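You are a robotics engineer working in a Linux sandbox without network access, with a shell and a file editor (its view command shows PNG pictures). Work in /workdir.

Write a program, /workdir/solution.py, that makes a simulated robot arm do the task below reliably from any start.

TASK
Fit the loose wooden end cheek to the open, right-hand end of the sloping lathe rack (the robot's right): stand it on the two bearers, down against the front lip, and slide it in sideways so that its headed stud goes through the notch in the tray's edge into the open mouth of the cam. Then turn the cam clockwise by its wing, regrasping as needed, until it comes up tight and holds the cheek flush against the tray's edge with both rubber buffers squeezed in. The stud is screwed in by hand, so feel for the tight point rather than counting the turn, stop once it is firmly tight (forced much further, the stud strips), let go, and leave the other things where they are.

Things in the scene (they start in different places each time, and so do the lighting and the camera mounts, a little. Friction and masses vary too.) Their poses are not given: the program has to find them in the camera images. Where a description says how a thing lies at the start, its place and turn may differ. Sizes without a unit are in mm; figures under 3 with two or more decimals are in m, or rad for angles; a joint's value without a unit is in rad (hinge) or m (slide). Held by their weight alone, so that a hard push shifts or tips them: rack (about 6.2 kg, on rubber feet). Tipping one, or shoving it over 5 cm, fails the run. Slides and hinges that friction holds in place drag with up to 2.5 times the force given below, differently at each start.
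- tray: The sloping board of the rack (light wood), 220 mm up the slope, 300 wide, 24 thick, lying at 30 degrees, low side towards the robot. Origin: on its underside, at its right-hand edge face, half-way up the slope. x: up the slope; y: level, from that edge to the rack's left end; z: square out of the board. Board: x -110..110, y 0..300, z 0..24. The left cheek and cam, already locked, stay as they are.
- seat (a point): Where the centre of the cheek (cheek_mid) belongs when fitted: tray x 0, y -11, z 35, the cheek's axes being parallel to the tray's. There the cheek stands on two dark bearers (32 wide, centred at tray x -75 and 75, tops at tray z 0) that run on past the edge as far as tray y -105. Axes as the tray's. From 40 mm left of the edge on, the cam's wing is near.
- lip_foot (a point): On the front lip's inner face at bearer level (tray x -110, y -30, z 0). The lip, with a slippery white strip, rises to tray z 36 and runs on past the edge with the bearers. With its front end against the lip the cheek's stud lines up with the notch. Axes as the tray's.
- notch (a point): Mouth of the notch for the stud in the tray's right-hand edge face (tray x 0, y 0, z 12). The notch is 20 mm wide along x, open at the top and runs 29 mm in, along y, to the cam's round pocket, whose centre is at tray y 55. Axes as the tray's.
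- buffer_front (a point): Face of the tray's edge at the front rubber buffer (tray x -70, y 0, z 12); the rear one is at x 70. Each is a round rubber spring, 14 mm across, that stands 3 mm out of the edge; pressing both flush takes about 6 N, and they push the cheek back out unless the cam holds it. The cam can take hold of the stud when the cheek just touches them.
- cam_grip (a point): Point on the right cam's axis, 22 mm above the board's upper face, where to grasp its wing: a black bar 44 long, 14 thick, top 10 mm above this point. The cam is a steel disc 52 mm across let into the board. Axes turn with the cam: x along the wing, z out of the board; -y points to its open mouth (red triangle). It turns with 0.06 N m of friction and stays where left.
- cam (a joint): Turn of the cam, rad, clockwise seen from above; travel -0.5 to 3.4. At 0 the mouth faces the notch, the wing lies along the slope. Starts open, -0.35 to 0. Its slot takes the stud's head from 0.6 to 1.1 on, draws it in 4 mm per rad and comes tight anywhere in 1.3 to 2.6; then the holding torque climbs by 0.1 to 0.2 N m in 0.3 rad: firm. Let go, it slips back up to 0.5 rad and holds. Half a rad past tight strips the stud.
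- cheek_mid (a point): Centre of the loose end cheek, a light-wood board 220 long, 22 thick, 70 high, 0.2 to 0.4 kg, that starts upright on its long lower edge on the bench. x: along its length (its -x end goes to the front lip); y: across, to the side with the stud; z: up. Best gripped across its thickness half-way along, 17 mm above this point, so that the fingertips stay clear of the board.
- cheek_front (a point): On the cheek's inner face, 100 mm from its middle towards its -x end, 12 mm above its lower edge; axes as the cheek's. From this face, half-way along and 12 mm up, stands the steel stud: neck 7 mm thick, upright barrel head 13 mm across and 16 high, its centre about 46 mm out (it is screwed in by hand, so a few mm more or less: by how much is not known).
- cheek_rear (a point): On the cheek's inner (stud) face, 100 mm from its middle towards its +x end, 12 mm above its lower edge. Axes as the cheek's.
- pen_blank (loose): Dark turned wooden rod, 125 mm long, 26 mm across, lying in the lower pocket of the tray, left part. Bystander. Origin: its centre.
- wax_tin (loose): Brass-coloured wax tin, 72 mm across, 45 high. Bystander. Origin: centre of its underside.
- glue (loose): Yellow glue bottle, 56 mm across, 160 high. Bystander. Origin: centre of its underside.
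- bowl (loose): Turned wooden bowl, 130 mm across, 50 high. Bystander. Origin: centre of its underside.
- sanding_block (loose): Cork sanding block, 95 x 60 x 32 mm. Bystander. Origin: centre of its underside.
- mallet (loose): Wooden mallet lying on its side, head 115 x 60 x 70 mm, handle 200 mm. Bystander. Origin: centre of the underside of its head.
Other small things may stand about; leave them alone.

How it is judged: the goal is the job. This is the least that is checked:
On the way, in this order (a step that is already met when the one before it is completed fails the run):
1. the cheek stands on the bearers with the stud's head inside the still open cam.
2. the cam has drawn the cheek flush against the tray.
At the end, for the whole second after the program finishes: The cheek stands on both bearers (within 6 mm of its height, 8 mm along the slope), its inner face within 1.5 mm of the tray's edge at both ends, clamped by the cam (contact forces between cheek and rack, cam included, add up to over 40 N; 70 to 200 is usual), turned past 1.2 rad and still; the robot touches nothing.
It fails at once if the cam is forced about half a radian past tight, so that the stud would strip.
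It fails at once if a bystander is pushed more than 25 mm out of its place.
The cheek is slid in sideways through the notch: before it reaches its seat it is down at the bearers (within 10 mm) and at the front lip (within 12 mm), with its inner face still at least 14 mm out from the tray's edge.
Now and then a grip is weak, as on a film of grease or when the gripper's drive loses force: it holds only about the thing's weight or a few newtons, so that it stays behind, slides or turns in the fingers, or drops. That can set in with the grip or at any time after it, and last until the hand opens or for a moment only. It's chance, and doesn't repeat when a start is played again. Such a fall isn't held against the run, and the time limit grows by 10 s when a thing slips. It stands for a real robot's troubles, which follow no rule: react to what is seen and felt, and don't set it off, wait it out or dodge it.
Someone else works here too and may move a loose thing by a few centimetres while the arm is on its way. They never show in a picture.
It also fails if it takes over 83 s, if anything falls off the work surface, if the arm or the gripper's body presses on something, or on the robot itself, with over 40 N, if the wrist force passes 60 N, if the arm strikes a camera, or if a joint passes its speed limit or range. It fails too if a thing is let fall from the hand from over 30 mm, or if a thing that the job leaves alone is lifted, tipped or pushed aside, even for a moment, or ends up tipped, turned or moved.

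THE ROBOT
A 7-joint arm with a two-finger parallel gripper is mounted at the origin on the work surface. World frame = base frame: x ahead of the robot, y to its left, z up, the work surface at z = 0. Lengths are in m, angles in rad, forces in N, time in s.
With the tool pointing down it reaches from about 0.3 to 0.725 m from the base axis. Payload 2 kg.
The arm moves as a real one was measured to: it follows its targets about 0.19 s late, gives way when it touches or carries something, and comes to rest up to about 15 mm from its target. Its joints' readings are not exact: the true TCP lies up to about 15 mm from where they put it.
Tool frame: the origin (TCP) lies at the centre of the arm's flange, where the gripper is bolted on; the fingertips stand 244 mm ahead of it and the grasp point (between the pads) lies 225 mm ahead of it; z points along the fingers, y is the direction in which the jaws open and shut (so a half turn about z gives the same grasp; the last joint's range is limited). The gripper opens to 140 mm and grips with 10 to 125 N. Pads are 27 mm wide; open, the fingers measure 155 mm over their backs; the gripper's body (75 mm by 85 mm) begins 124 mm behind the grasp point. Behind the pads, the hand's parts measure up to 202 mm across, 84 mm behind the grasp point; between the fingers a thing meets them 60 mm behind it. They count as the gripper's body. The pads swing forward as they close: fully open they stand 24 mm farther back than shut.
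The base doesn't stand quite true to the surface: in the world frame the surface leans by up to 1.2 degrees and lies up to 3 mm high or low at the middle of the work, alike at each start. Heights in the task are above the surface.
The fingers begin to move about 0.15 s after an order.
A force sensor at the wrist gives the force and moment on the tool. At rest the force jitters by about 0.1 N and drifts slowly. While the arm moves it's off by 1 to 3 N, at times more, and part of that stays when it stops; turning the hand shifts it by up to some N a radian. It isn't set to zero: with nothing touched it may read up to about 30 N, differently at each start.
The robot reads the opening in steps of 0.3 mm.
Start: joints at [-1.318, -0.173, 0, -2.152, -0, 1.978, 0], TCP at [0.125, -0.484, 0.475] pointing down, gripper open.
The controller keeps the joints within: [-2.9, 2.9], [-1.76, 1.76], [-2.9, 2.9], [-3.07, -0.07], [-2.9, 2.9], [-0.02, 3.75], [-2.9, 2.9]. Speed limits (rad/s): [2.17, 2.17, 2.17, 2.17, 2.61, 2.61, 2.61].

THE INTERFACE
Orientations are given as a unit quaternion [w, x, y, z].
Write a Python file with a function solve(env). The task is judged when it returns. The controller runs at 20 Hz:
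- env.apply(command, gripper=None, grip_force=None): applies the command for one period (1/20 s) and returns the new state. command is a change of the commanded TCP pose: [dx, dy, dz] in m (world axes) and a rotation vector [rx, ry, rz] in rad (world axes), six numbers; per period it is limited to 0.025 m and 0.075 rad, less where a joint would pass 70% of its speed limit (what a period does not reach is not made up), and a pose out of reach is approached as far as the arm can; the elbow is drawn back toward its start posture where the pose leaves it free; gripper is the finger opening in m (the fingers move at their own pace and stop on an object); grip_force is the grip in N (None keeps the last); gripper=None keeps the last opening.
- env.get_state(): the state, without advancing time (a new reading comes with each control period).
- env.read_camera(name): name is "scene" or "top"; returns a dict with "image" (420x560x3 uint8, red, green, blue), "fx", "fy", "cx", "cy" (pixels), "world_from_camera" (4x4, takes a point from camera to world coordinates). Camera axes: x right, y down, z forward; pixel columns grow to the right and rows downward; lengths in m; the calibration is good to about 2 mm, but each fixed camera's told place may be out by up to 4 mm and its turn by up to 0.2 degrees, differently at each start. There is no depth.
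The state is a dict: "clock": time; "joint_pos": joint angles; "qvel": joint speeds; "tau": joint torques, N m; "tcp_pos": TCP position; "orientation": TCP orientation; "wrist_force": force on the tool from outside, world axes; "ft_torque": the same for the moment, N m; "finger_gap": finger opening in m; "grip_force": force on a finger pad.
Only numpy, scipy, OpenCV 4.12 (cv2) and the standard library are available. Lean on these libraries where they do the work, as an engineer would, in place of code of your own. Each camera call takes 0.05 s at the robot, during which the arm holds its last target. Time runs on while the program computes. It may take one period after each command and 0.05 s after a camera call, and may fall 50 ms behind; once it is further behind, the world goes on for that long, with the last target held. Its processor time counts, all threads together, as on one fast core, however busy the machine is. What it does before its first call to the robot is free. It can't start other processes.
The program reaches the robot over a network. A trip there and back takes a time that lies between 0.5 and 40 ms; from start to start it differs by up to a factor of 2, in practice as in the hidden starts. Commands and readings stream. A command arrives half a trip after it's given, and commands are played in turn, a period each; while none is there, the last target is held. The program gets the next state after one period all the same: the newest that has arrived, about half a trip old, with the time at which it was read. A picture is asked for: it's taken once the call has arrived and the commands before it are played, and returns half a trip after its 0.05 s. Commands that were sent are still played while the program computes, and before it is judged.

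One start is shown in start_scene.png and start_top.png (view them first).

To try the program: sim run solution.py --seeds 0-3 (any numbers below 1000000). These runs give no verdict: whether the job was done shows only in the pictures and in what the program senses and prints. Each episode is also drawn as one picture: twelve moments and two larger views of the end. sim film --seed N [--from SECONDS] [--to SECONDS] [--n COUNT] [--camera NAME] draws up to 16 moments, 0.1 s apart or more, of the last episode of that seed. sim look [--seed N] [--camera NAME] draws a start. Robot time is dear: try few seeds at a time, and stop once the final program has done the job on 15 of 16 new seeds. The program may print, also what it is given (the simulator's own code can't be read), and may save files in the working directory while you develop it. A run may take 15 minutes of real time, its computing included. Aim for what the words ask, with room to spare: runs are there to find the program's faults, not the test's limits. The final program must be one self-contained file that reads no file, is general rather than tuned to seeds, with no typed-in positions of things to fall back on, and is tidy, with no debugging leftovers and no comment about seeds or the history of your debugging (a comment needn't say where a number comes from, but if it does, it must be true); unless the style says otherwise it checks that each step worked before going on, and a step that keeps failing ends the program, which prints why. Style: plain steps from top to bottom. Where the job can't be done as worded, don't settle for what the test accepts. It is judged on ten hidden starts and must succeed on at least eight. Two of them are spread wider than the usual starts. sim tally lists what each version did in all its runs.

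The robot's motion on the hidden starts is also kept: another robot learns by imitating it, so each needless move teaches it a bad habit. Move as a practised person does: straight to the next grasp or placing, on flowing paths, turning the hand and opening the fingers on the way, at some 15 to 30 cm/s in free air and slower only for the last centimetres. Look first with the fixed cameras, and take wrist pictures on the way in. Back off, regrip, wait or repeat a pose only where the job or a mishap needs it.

View /workdir/start_scene.png

View /workdir/start_top.png

```bash
cd /workdir; ls -la; sim --help; which sim; python3 -V; nproc
```

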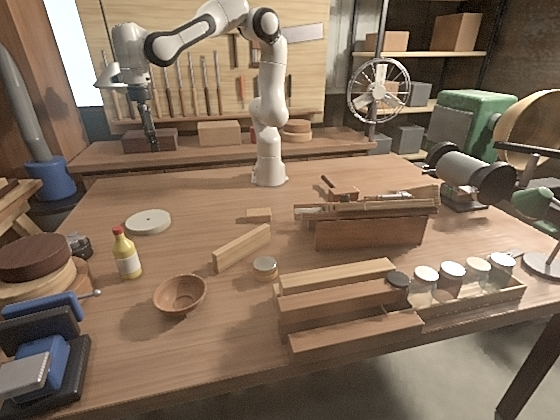

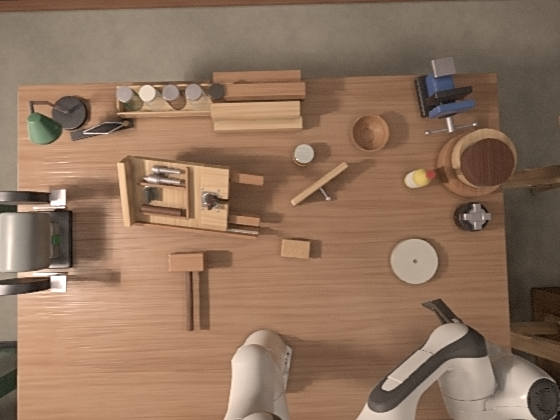

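```text
total 704
drwxr-xr-x  3 agent agent   4096 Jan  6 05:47 .
drwxr-xr-x 23 root  root    4096 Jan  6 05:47 ..
drwxr-xr-x  2 agent agent   4096 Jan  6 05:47 pics
-rw-r--r--  1 agent agent 384869 Jan  1  1970 start_scene.png
-rw-r--r--  1 agent agent 322018 Jan  1  1970 start_top.png
usage: sim [-h] {run,look,film,tally} ...

positional arguments:
  {run,look,film,tally}

options:
  -h, --help            show this help message and exit
/bin/sim
Python 3.13.15
4
```

```bash
cd /workdir; for c in run look film tally; do sim $c --help; done; ls pics; python3 -c "import scipy,numpy,cv2;print(scipy.__version__,numpy.__version__)"; pip list 2>/dev/null
```

```bash
cd /workdir; python3 -c "
import cv2
a=cv2.imread('start_top.png');print(a.shape)
cv2.imwrite('/tmp/a.png',cv2.resize(a[130:270,100:380],None,fx=5,fy=5,interpolation=cv2.INTER_CUBIC))
a=cv2.imread('start_scene.png')
cv2.imwrite('/tmp/b.png',cv2.resize(a[160:300,190:470],None,fx=5,fy=5,interpolation=cv2.INTER_CUBIC))
"
```

View /tmp/a.png

View /tmp/b.png

```text
usage: sim run [-h] [--seeds SEEDS] [--film] program

positional arguments:
  program

options:
  -h, --help     show this help message and exit
  --seeds SEEDS
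  --film
usage: sim look [-h] [--seed SEED] [--camera CAMERA]

options:
  -h, --help       show this help message and exit
  --seed SEED
  --camera CAMERA
usage: sim film [-h] [--seed SEED] [--from START] [--to STOP] [--n N]
                [--camera CAMERA]

options:
  -h, --help       show this help message and exit
  --seed SEED
  --from START
  --to STOP
  --n N
  --camera CAMERA
usage: sim tally [-h] [program]

positional arguments:
  program

options:
  -h, --help  show this help message and exit
1.16.1 2.3.5
```

```text
(420, 560, 3)
```

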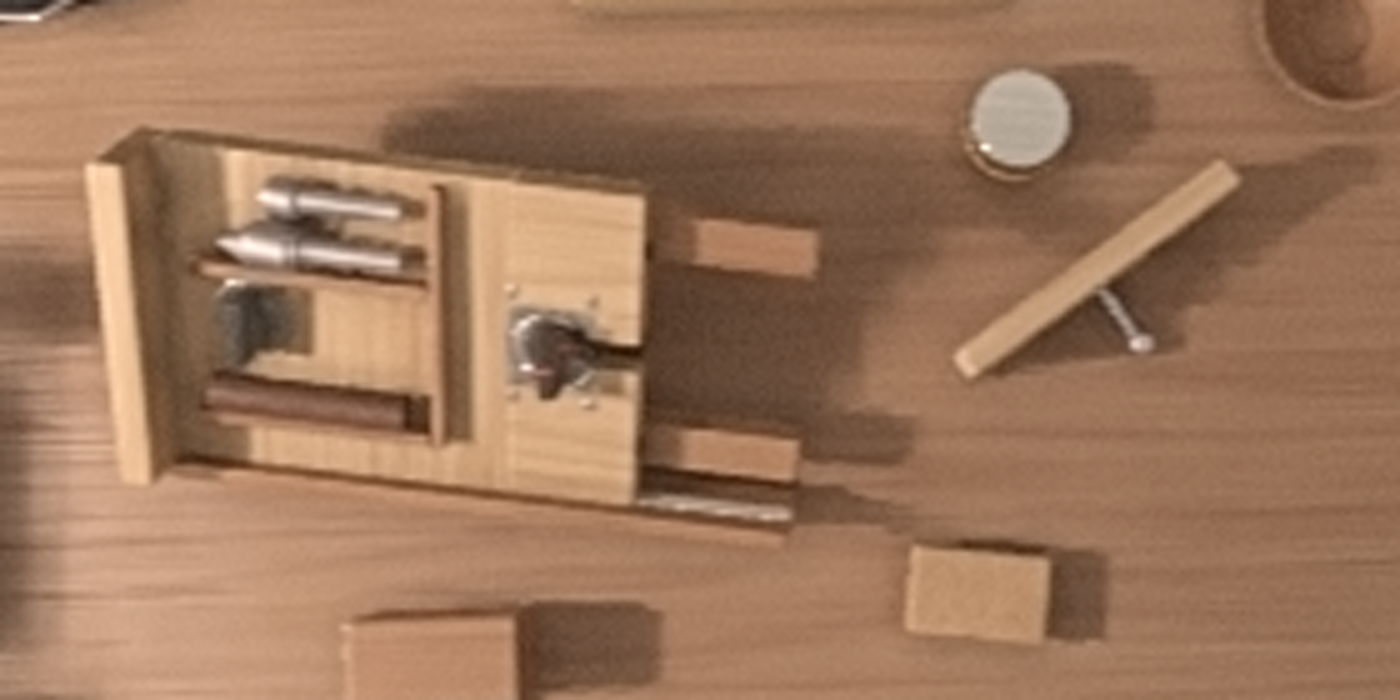

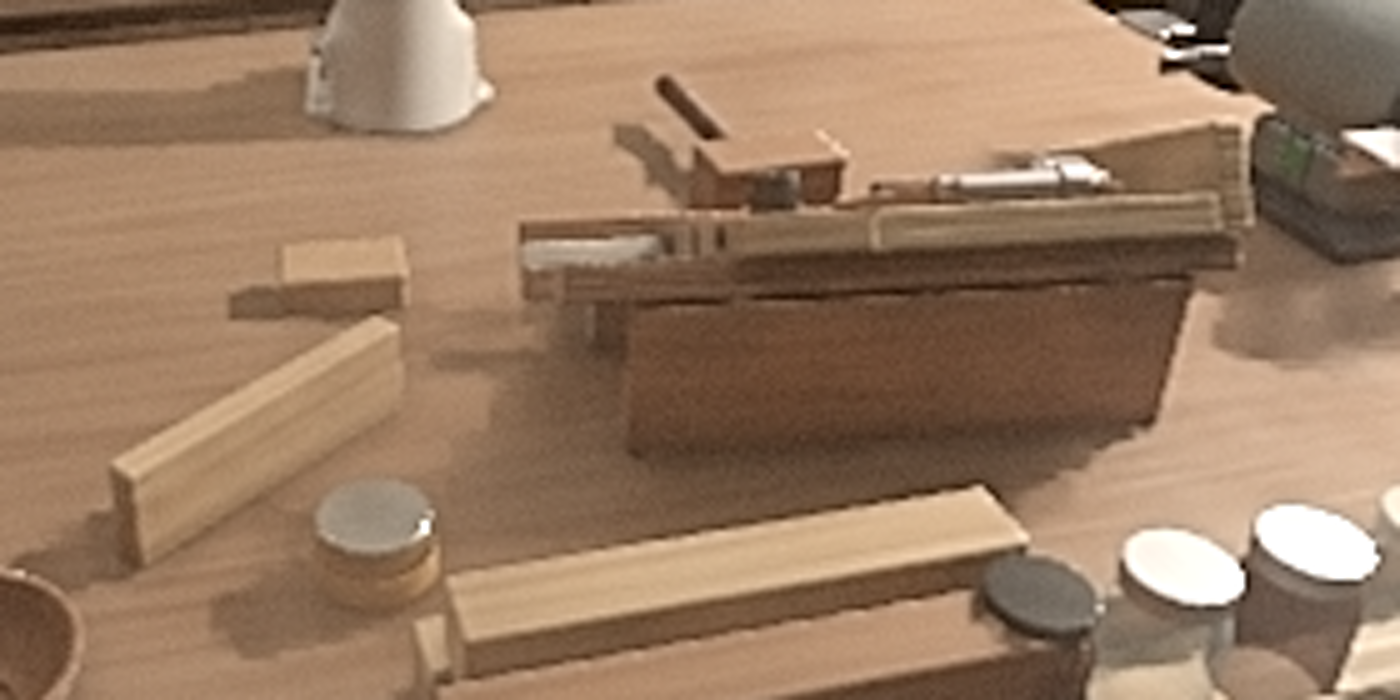

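```bash
cd /workdir; mkdir -p dev data; cat > dev/grab.py <<'E'
import numpy as np, pickle, time, os
def solve(env):
    s=env.get_state()
    d={'state':s,'top':env.read_camera('top'),'scene':env.read_camera('scene')}
    d['top2']=env.read_camera('top')
    n=len([f for f in os.listdir('data') if f.startswith('g')])
    pickle.dump(d,open('data/g%03d.pkl'%n,'wb'))
    print(n,s)
    for k in('top','scene'):
        print({a:b for a,b in d[k].items() if a!='image'})
E
time sim run dev/grab.py --seeds 0-1; ls data pics; time sim look --seed 2; ls pics
```

```text
seed 0: ran (1.53 s)
  peaks (forces smoothed over 0.04 s; joint_speed as a share of its limit): {'wrist_N': 0.06, 'joint_speed': 0.0}
  printed:
    1 {'clock': 0.0, 'joint_pos': array([-1.31800310e+00, -1.74270305e-01,  2.65395168e-04, -2.15098115e+00,
           -9.91495997e-08,  1.97856752e+00,  6.01958887e-06]), 'qvel': array([-0.00229369, -0.00090788, -0.00160409,  0.00050864,  0.00134567,
            0.00351661,  0.00023236]), 'tau': array([ -0.07163496, -25.65157954,  -0.25120583,  23.58177481,
             0.64583464,   2.43648093,  -0.03468618]), 'tcp_pos': array([ 0.1251952 , -0.48410391,  0.47588614]), 'orientation': array([ 5.86575647e-04,  7.90681863e-01, -6.12226534e-01,  7.19907372e-04]), 'wrist_force': array([  7.28175408,  13.97139114, -23.40053946]), 'ft_torque': array([ 0.46371345, -0.01404642,  0.1341313 ]), 'grip_force': 0.0, 'finger_gap': 0.139988}
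    {'fx': 361.5779424446556, 'fy': 361.5779424446556, 'cx': 278.0348256238186, 'cy': 209.51004215490823, 'world_from_camera': array([[ 0.01249879, -0.99704725,  0.07576648,  0.39638419],
           [-0.99982025, -0.01354194, -0.01326979, -0.04439053],
           [ 0.01425663, -0.075587  , -0.99703729,  1.25510554],
           [ 0.        ,  0.        ,  0.        ,  1.        ]])}
    {'fx': 292.66458694562556, 'fy': 292.66458694562556, 'cx': 280.05444202327243, 'cy': 206.826971035163, 'world_from_camera': array([[ 0.25121085,  0.45873027, -0.85232602,  1.32899164],
           [ 0.96790742, -0.12537782,  0.21779723, -0.28264864],
           [-0.0069526 , -0.87968571, -0.4755047 ,  0.57190697],
           [ 0.        ,  0.        ,  0.        ,  1.        ]])}
seed 1: ran (1.51 s)
  peaks (forces smoothed over 0.04 s; joint_speed as a share of its limit): {'wrist_N': 0.06, 'joint_speed': 0.0}
  printed:
    0 {'clock': 0.0, 'joint_pos': array([-1.31799922e+00, -1.74266752e-01,  2.59988727e-04, -2.15098501e+00,
            9.95978304e-07,  1.97857778e+00, -1.64304634e-06]), 'qvel': array([-1.96237145e-03, -6.64554767e-05,  2.71859037e-03,  2.46869699e-03,
            1.63007509e-03,  1.79681632e-03,  8.81470821e-04]), 'tau': array([ -0.06836623, -25.62725711,  -0.23951315,  23.61072795,
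             0.66750076,   2.44582245,  -0.03506701]), 'tcp_pos': array([ 0.12519466, -0.48410498,  0.47588344]), 'orientation': array([ 5.86680549e-04,  7.90683632e-01, -6.12224248e-01,  7.21623645e-04]), 'wrist_force': array([  2.07390215, -13.33654651,  -6.03460995]), 'ft_torque': array([ 0.03116387, -0.02145043,  0.04264748]), 'grip_force': 0.0, 'finger_gap': 0.139988}
    {'fx': 361.5779424446556, 'fy': 361.5779424446556, 'cx': 278.0348256238186, 'cy': 209.51004215490823, 'world_from_camera': array([[ 0.01405013, -0.99682964,  0.07831518,  0.39830716],
           [-0.99904518, -0.01723537, -0.04014563, -0.02471898],
           [ 0.04136815, -0.07767635, -0.99612   ,  1.23829509],
           [ 0.        ,  0.        ,  0.        ,  1.        ]])}
    {'fx': 292.66458694562556, 'fy': 292.66458694562556, 'cx': 280.05444202327243, 'cy': 206.826971035163, 'world_from_camera': array([[ 0.25117043,  0.48007361, -0.84050148,  1.31226562],
           [ 0.96744494, -0.15235861,  0.202082  , -0.26245248],
           [-0.0310434 , -0.86389593, -0.50271276,  0.57386827],
           [ 0.        ,  0.        ,  0.        ,  1.        ]])}
2 run
data:
g000.pkl
g001.pkl

pics:
picture: /workdir/pics/look_1.png
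look_1.png

real	0m6.015s
user	0m0.030s
sys	0m0.013s

real	0m3.953s
user	0m0.033s
sys	0m0.004s
```

```bash
cd /workdir; rm data/*; cat > dev/grab.py <<'E'
import numpy as np, pickle
def solve(env):
    s=env.get_state()
    d={'state':s,'top':env.read_camera('top'),'scene':env.read_camera('scene')}
    d['top2']=env.read_camera('top')
    n='%06d'%int(abs(d['top']['world_from_camera'][0,3])*1e9%1e6)
    pickle.dump(d,open('data/t%s.pkl'%n,'wb'))
    print('KEY',n)
E
sim run dev/grab.py --seeds 0-19 > /tmp/o.txt; python3 - <<'E'
import re,os
t=open('/tmp/o.txt').read()
for s,k in re.findall(r'seed (\d+):.*?KEY (\d+)',t,re.S):
    os.rename(f'data/t{k}.pkl',f'data/s{int(s):03d}.pkl')
import pickle,cv2,numpy as np
ims=[pickle.load(open(f'data/s{i:03d}.pkl','rb'))['top']['image'][60:340,40:480,::-1] for i in range(20)]
cv2.imwrite('/tmp/a.png',np.vstack([np.hstack(ims[i*4:i*4+4]) for i in range(5)]))
ims=[pickle.load(open(f'data/s{i:03d}.pkl','rb'))['scene']['image'][120:400,60:500,::-1] for i in range(20)]
cv2.imwrite('/tmp/b.png',np.vstack([np.hstack(ims[i*4:i*4+4]) for i in range(5)]))
E
tail -5 /tmp/o.txt; ls pics
```

View /tmp/a.png

View /tmp/b.png

```text
seed 19: ran (1.51 s)
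  peaks (forces smoothed over 0.04 s; joint_speed as a share of its limit): {'wrist_N': 0.06, 'joint_speed': 0.0}
  printed:
    KEY 784108
20 run
look_1.png
```

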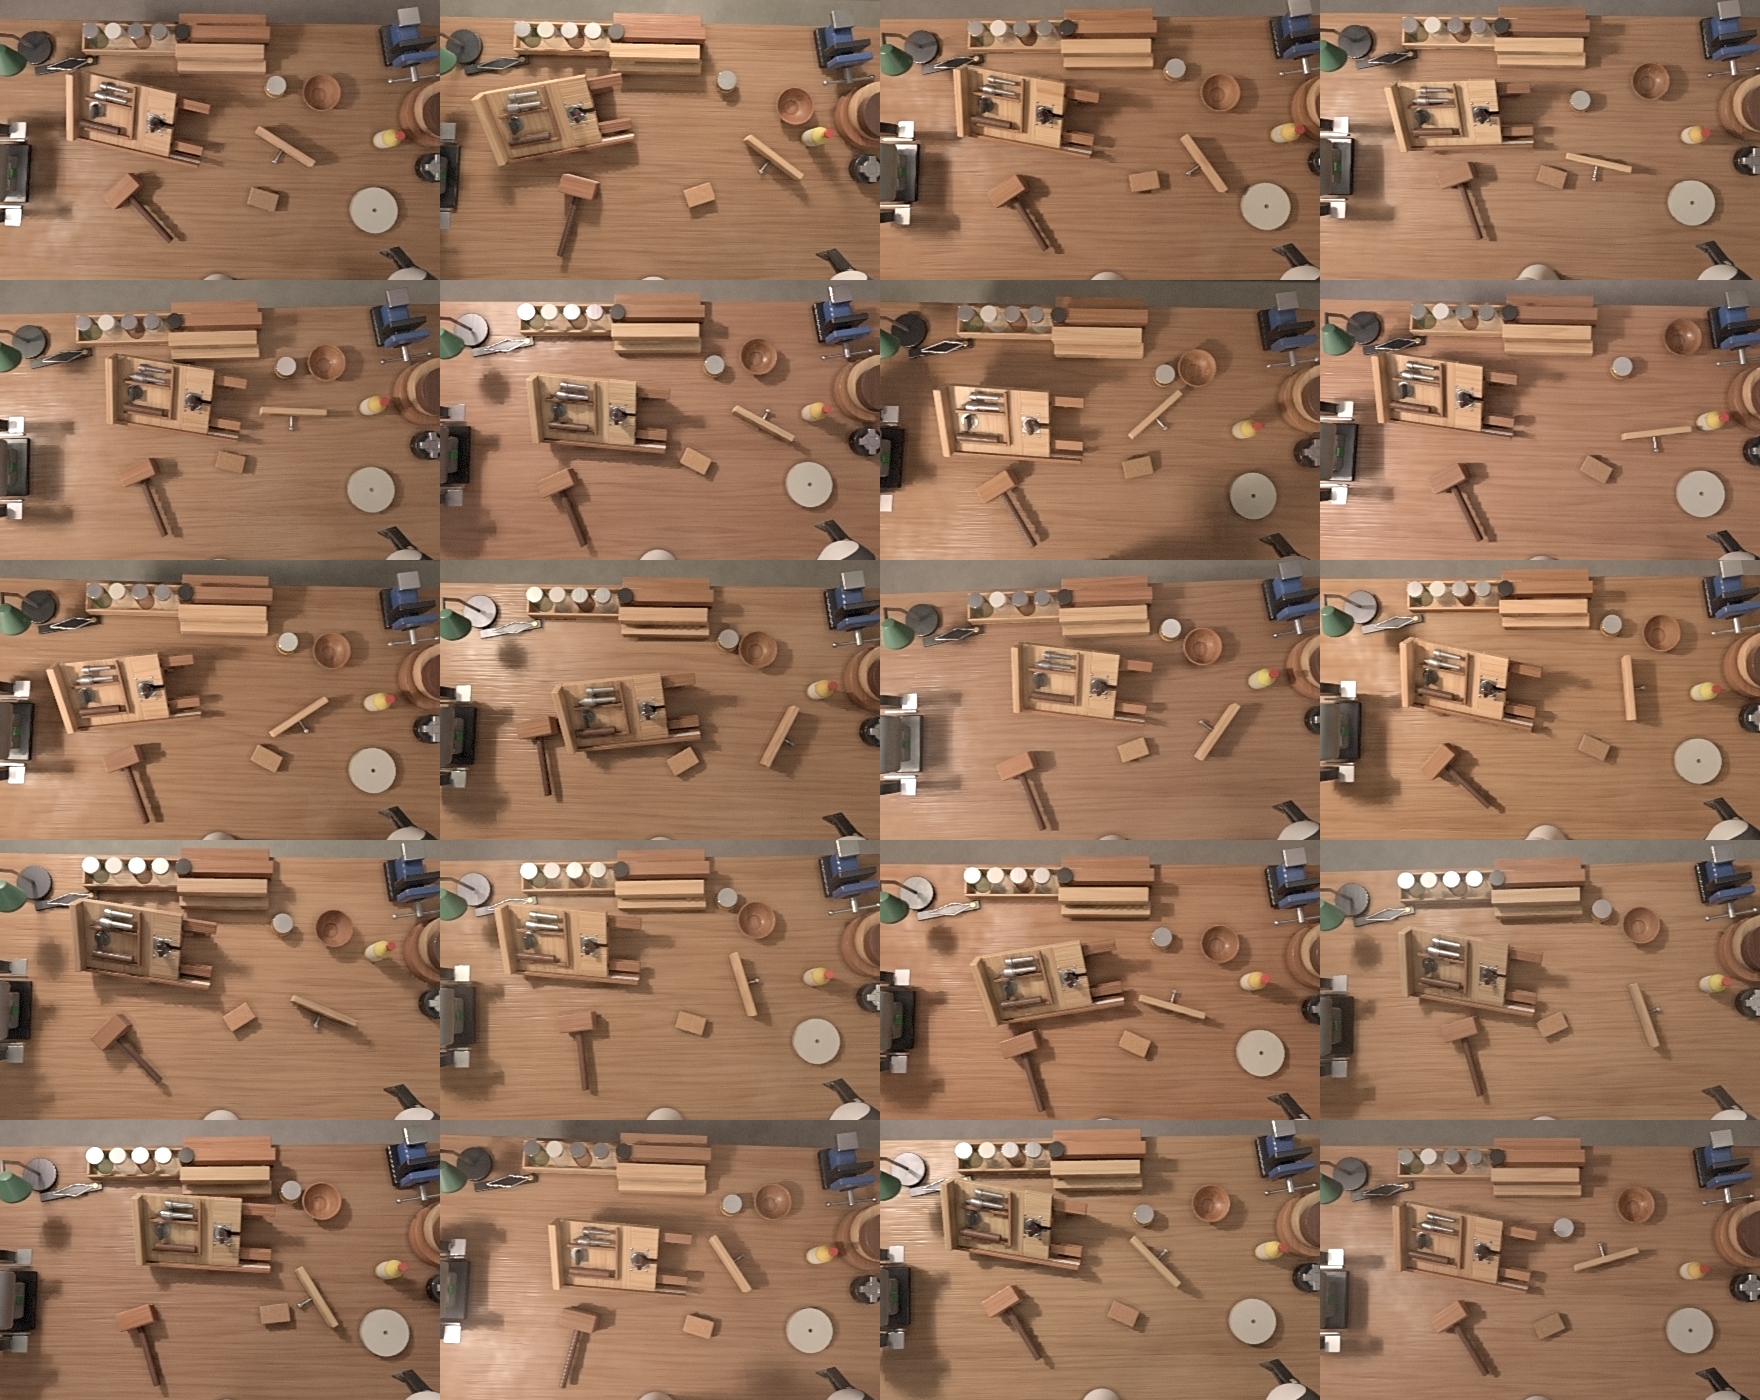

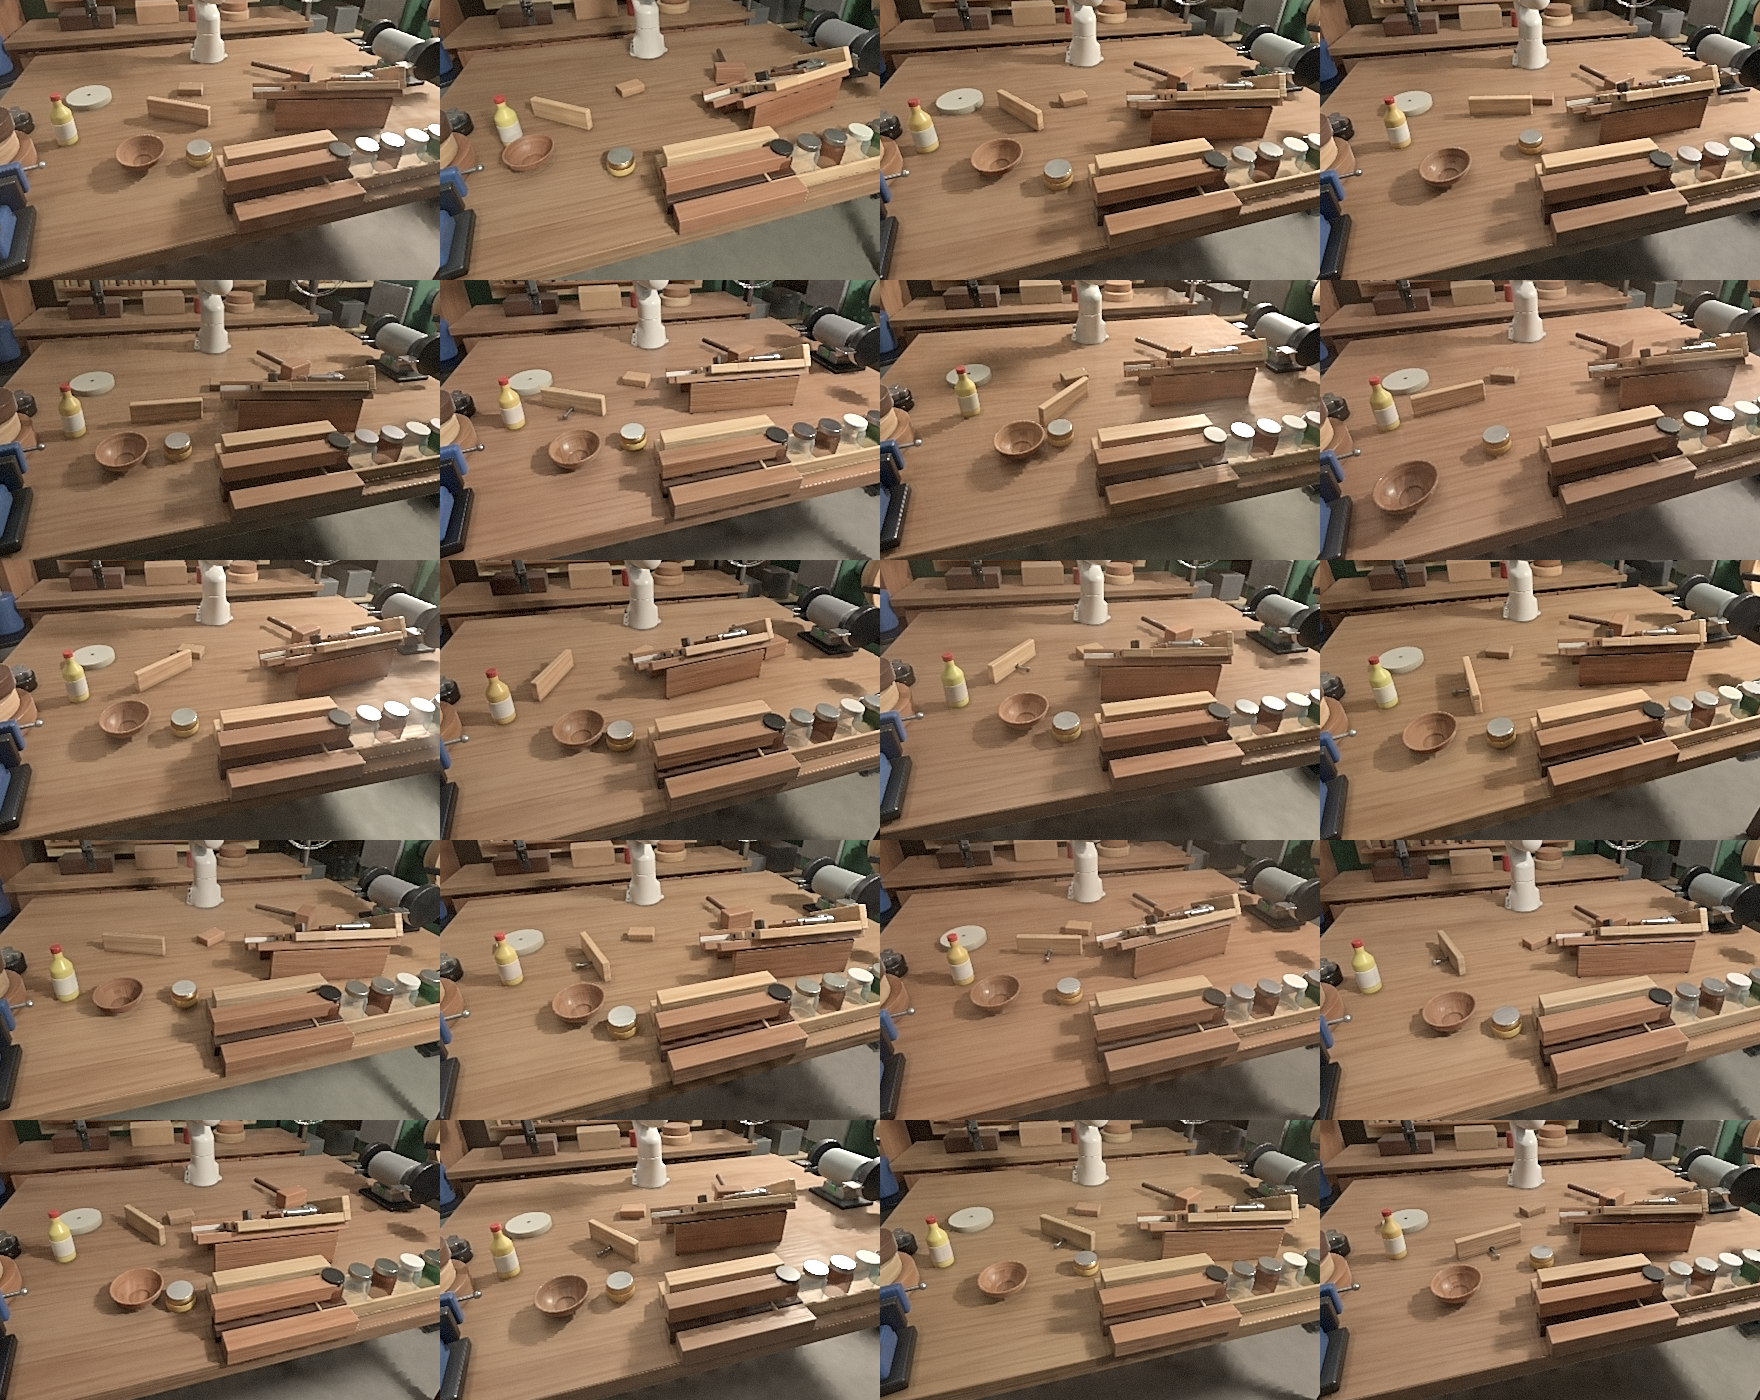

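```bash
cd /workdir; cat > dev/u.py <<'E'
import pickle,cv2,numpy as np
def load(i): return pickle.load(open(f'/workdir/data/s{i:03d}.pkl','rb'))
def crop(im,x0,y0,w,h,k,grid=True):
    a=cv2.resize(im[y0:y0+h,x0:x0+w,::-1],None,fx=k,fy=k,interpolation=cv2.INTER_CUBIC).copy()
    if grid:
        for x in range((x0+9)//10*10,x0+w,10):
            X=int((x-x0+.5)*k); cv2.line(a,(X,0),(X,8),(255,255,0)); cv2.putText(a,str(x),(X-12,20),0,.4,(255,255,0))
        for y in range((y0+9)//10*10,y0+h,10):
            Y=int((y-y0+.5)*k); cv2.line(a,(0,Y),(8,Y),(255,255,0)); cv2.putText(a,str(y),(10,Y+4),0,.4,(255,255,0))
    return a
E
python3 - <<'E'
import sys; sys.path.insert(0,'dev')
from u import *
d=load(16)
cv2.imwrite('/tmp/a.png',np.vstack([crop(d['top']['image'],160,120,170,105,9),crop(d['scene']['image'],245,180,170,85,9)]))
d=load(1)
cv2.imwrite('/tmp/b.png',np.vstack([crop(d['top']['image'],65,125,180,110,9),crop(d['scene']['image'],305,160,180,95,9)]))
E
```

View /tmp/a.png

View /tmp/b.png

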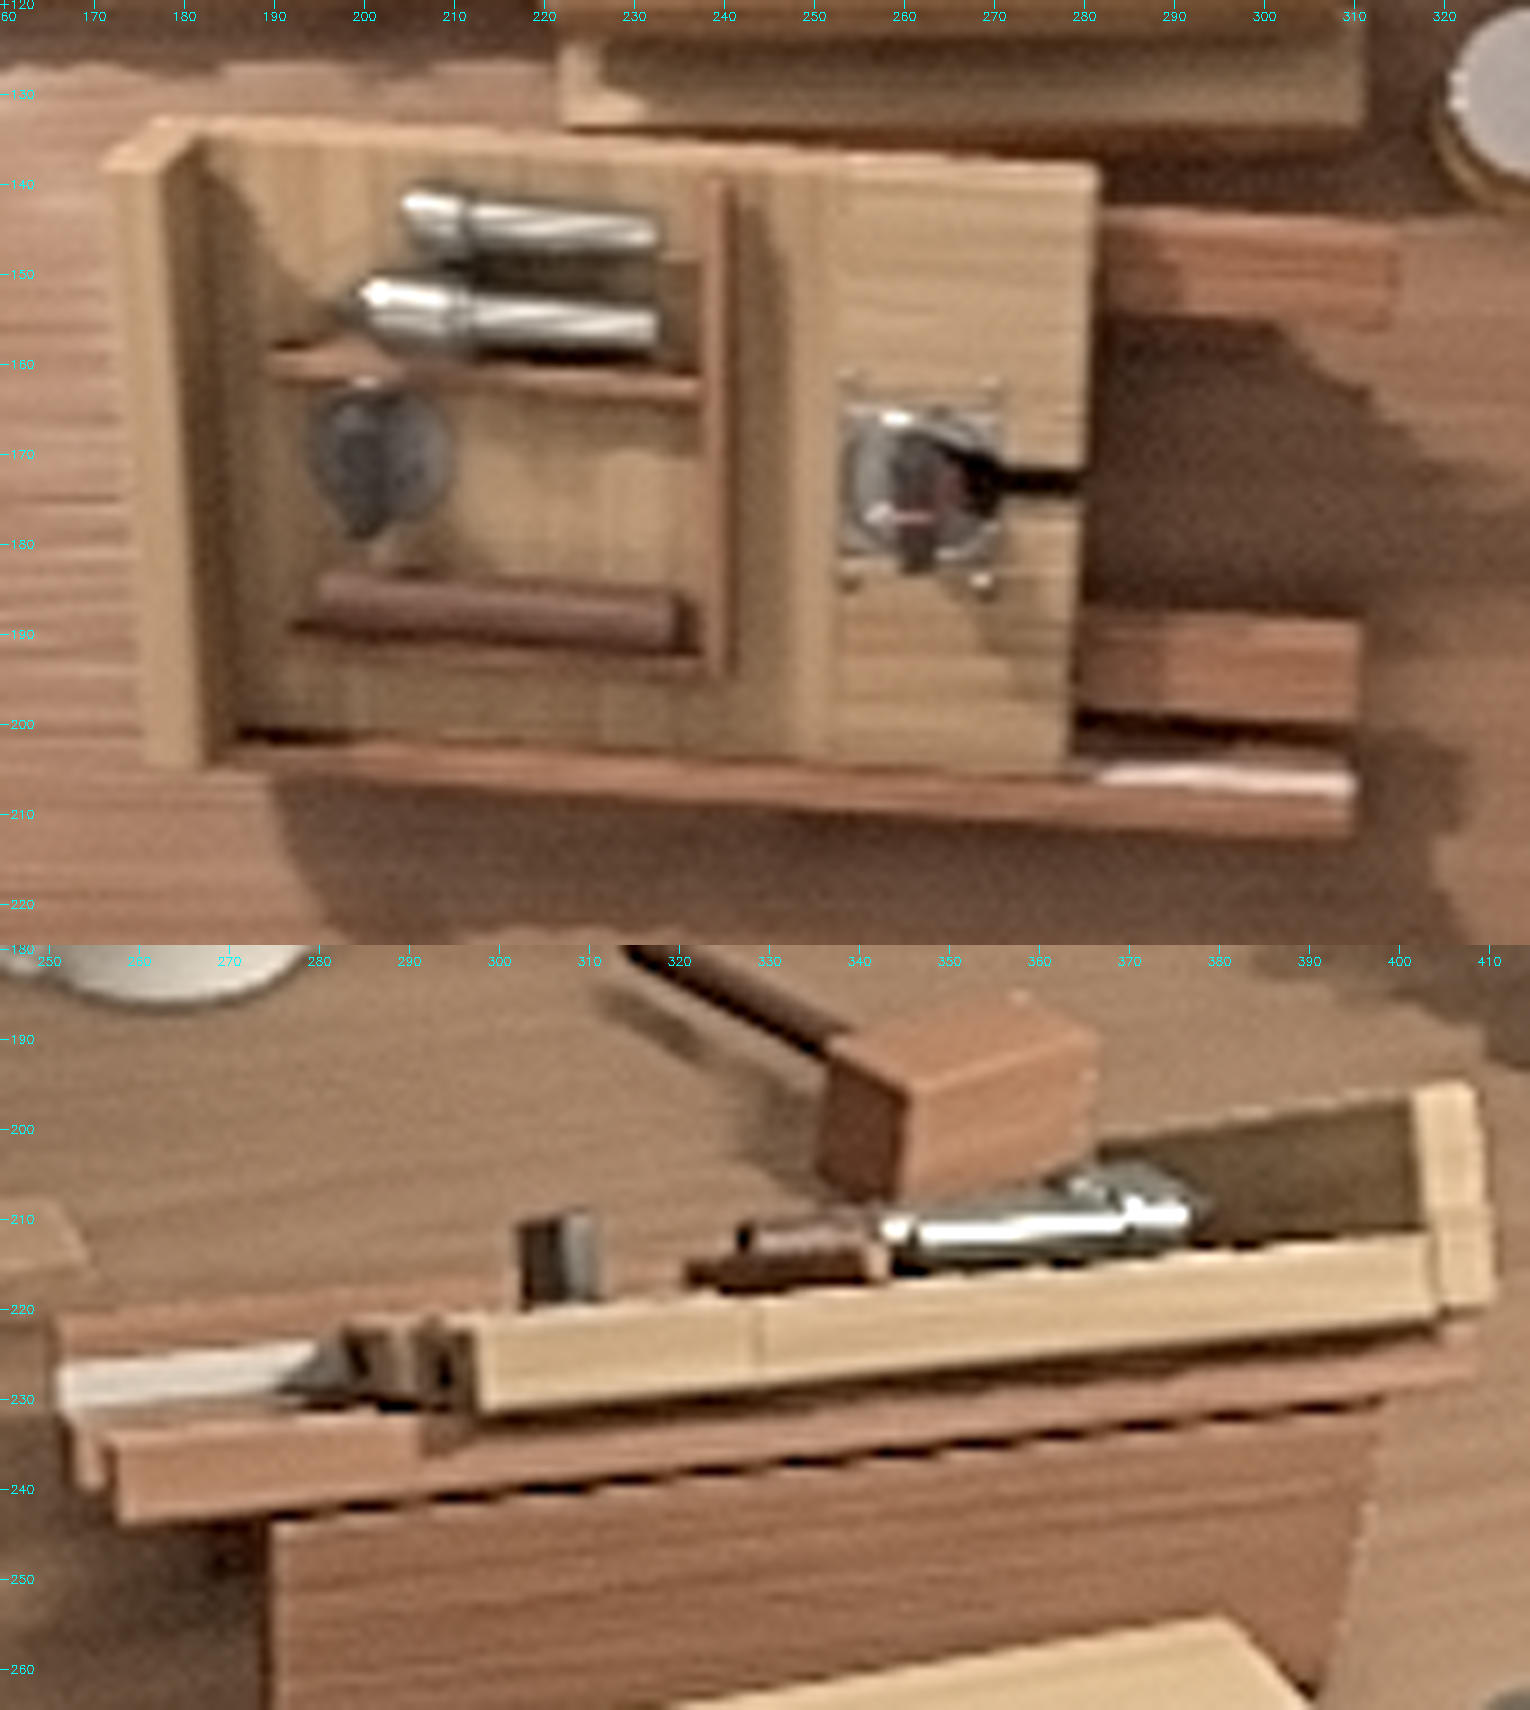

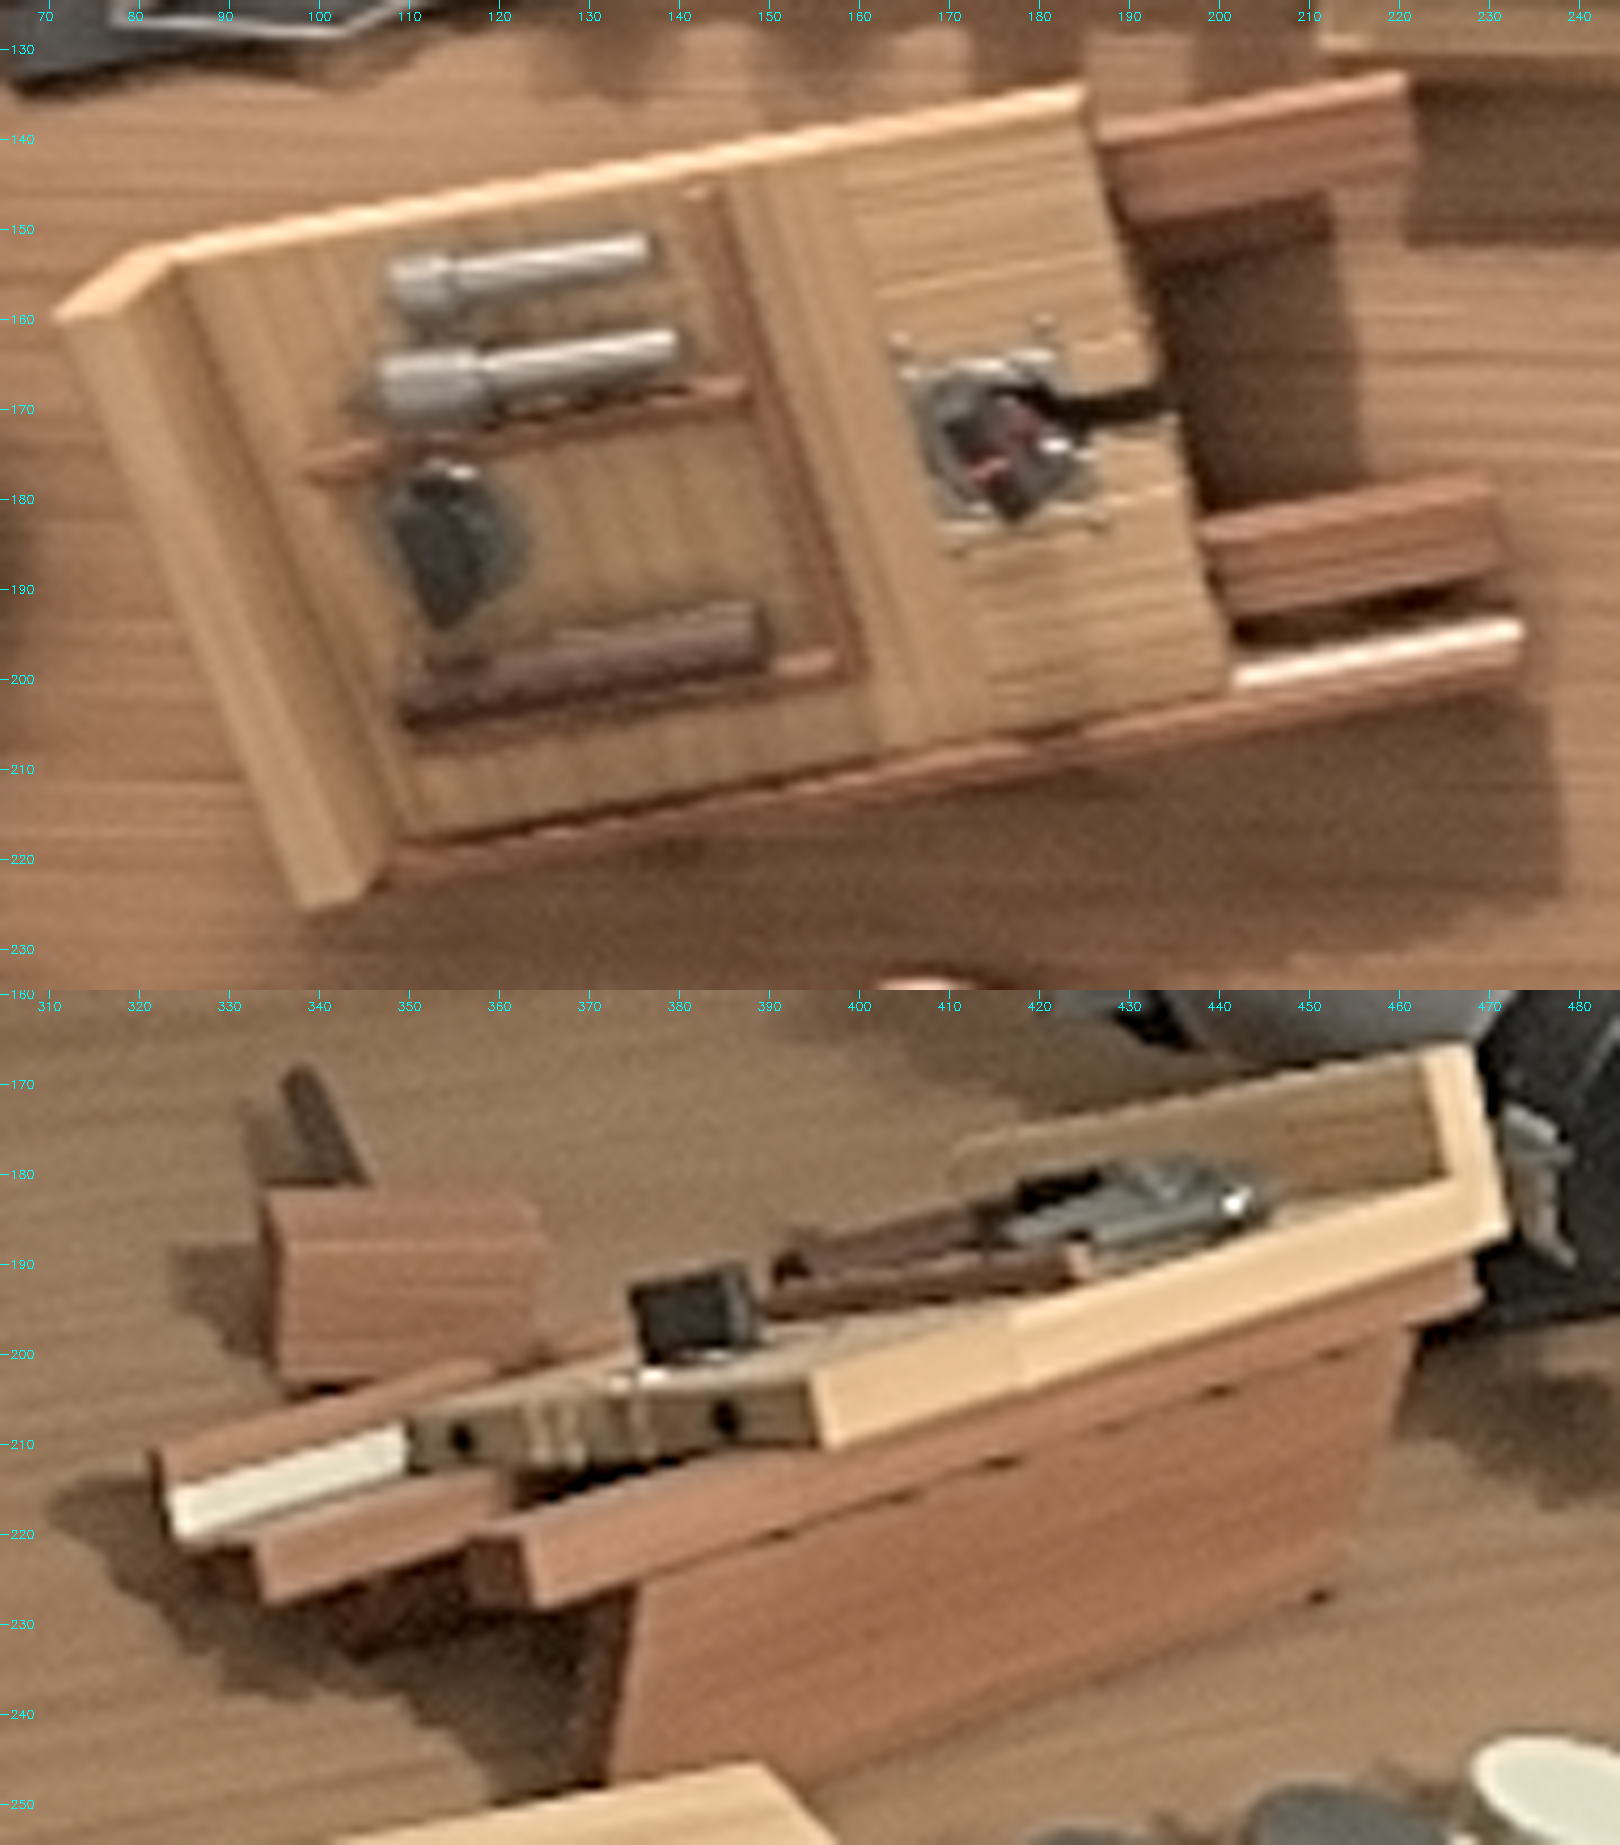

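```bash
cd /workdir; python3 - <<'E'
import sys; sys.path.insert(0,'dev')
from u import *
from scipy.optimize import least_squares
from scipy.spatial.transform import Rotation as Ro
def proj(c,P):
    T=c['world_from_camera'];p=(P-T[:3,3])@T[:3,:3]
    return np.stack([c['fx']*p[:,0]/p[:,2]+c['cx'],c['fy']*p[:,1]/p[:,2]+c['cy']],1)
def px(X,Y,x0,y0,off=0): return (x0+X/9-.5,y0+(Y-off)/9-.5)
D={1:dict(top=[((110,0,24),px(1083,100,65,125)),((110,322,70),px(55,320,65,125)),((-110,322,70),px(302,912,65,125)),((-110,0,24),px(1235,685,65,125)),((-59,-105,0),px(1492,480,65,125)),((91,-105,0),px(1405,85,65,125))],
 scene=[((110,0,24),px(808,1375,305,160,990)),((110,0,0),px(828,1450,305,160,990)),((110,322,70),px(1468,1043,305,160,990)),((110,322,0),px(1508,1232,305,160,990)),((91,-105,0),px(520,1537,305,160,990)),((-110,-105,36),px(150,1452,305,160,990))]),
16:dict(top=[((110,0,24),px(1100,182,160,120)),((110,322,70),px(103,168,160,120)),((-110,322,70),px(145,768,160,120)),((-110,0,24),px(1068,772,160,120)),((-59,-105,0),px(1362,622,160,120)),((-91,-105,0),px(1358,720,160,120))],
 scene=[((110,0,24),px(473,1318,245,180,945)),((110,0,0),px(482,1413,245,180,945)),((110,322,70),px(1470,1082,245,180,945)),((110,322,0),px(1495,1303,245,180,945)),((91,-105,0),px(110,1443,245,180,945)),((-110,-105,36),px(50,1320,245,180,945))])}
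for s,dd in D.items():
    d=load(s)
    def f(p):
        R=(Ro.from_rotvec([p[4],p[5],0])*Ro.from_euler('z',p[3])*Ro.from_euler('y',-30,degrees=True)).as_matrix()
        return np.concatenate([(proj(d[k],np.array([a for a,b in v])/1e3@R.T+p[:3])-np.array([b for a,b in v])).ravel() for k,v in dd.items()])
    r=least_squares(f,[.6,.1,.1,0,0,0]);print(r.x.round(4),r.fun.round(1))
def feat(im):
    f=np.log(cv2.GaussianBlur(im.astype(np.float32),(0,0),.7)+8)
    h=f[...,1]-.6*f[...,0]-.4*f[...,2]
    return np.clip((h-np.median(h[150:300,100:450]))*1200+128,0,255).astype(np.uint8)
cv2.imwrite('/tmp/a.png',np.vstack([np.hstack([feat(load(i*4+j)[k]['image'])[sl] for j in range(4)]) for i in (0,1,3) for k,sl in(('top',np.s_[80:320,40:480]),('scene',np.s_[140:330,60:500]))]))
E
```

View /tmp/a.png

```text
[ 0.6189  0.1974  0.0876  0.1998 -0.0084 -0.0117] [ 0.   0.2  0.  -0.7  0.8  0.2  0.5  0.7  0.5  0.8  0.4  0.   0.5 -0.1
  0.2 -0.1 -0.2 -0.3  0.2  0.   0.4 -0.1  1.3  0.1]
[ 0.616  -0.0446  0.0932 -0.0575 -0.0178 -0.0133] [-1.6 -0.9 -1.4 -0.9  0.2  0.6 -0.8 -0.3 -0.5  0.9 -0.8 -1.  -0.6  0.7
 -0.8 -0.6 -0.8 -0.  -0.8  0.5 -0.7 -0.2 -0.9  0.2]
```

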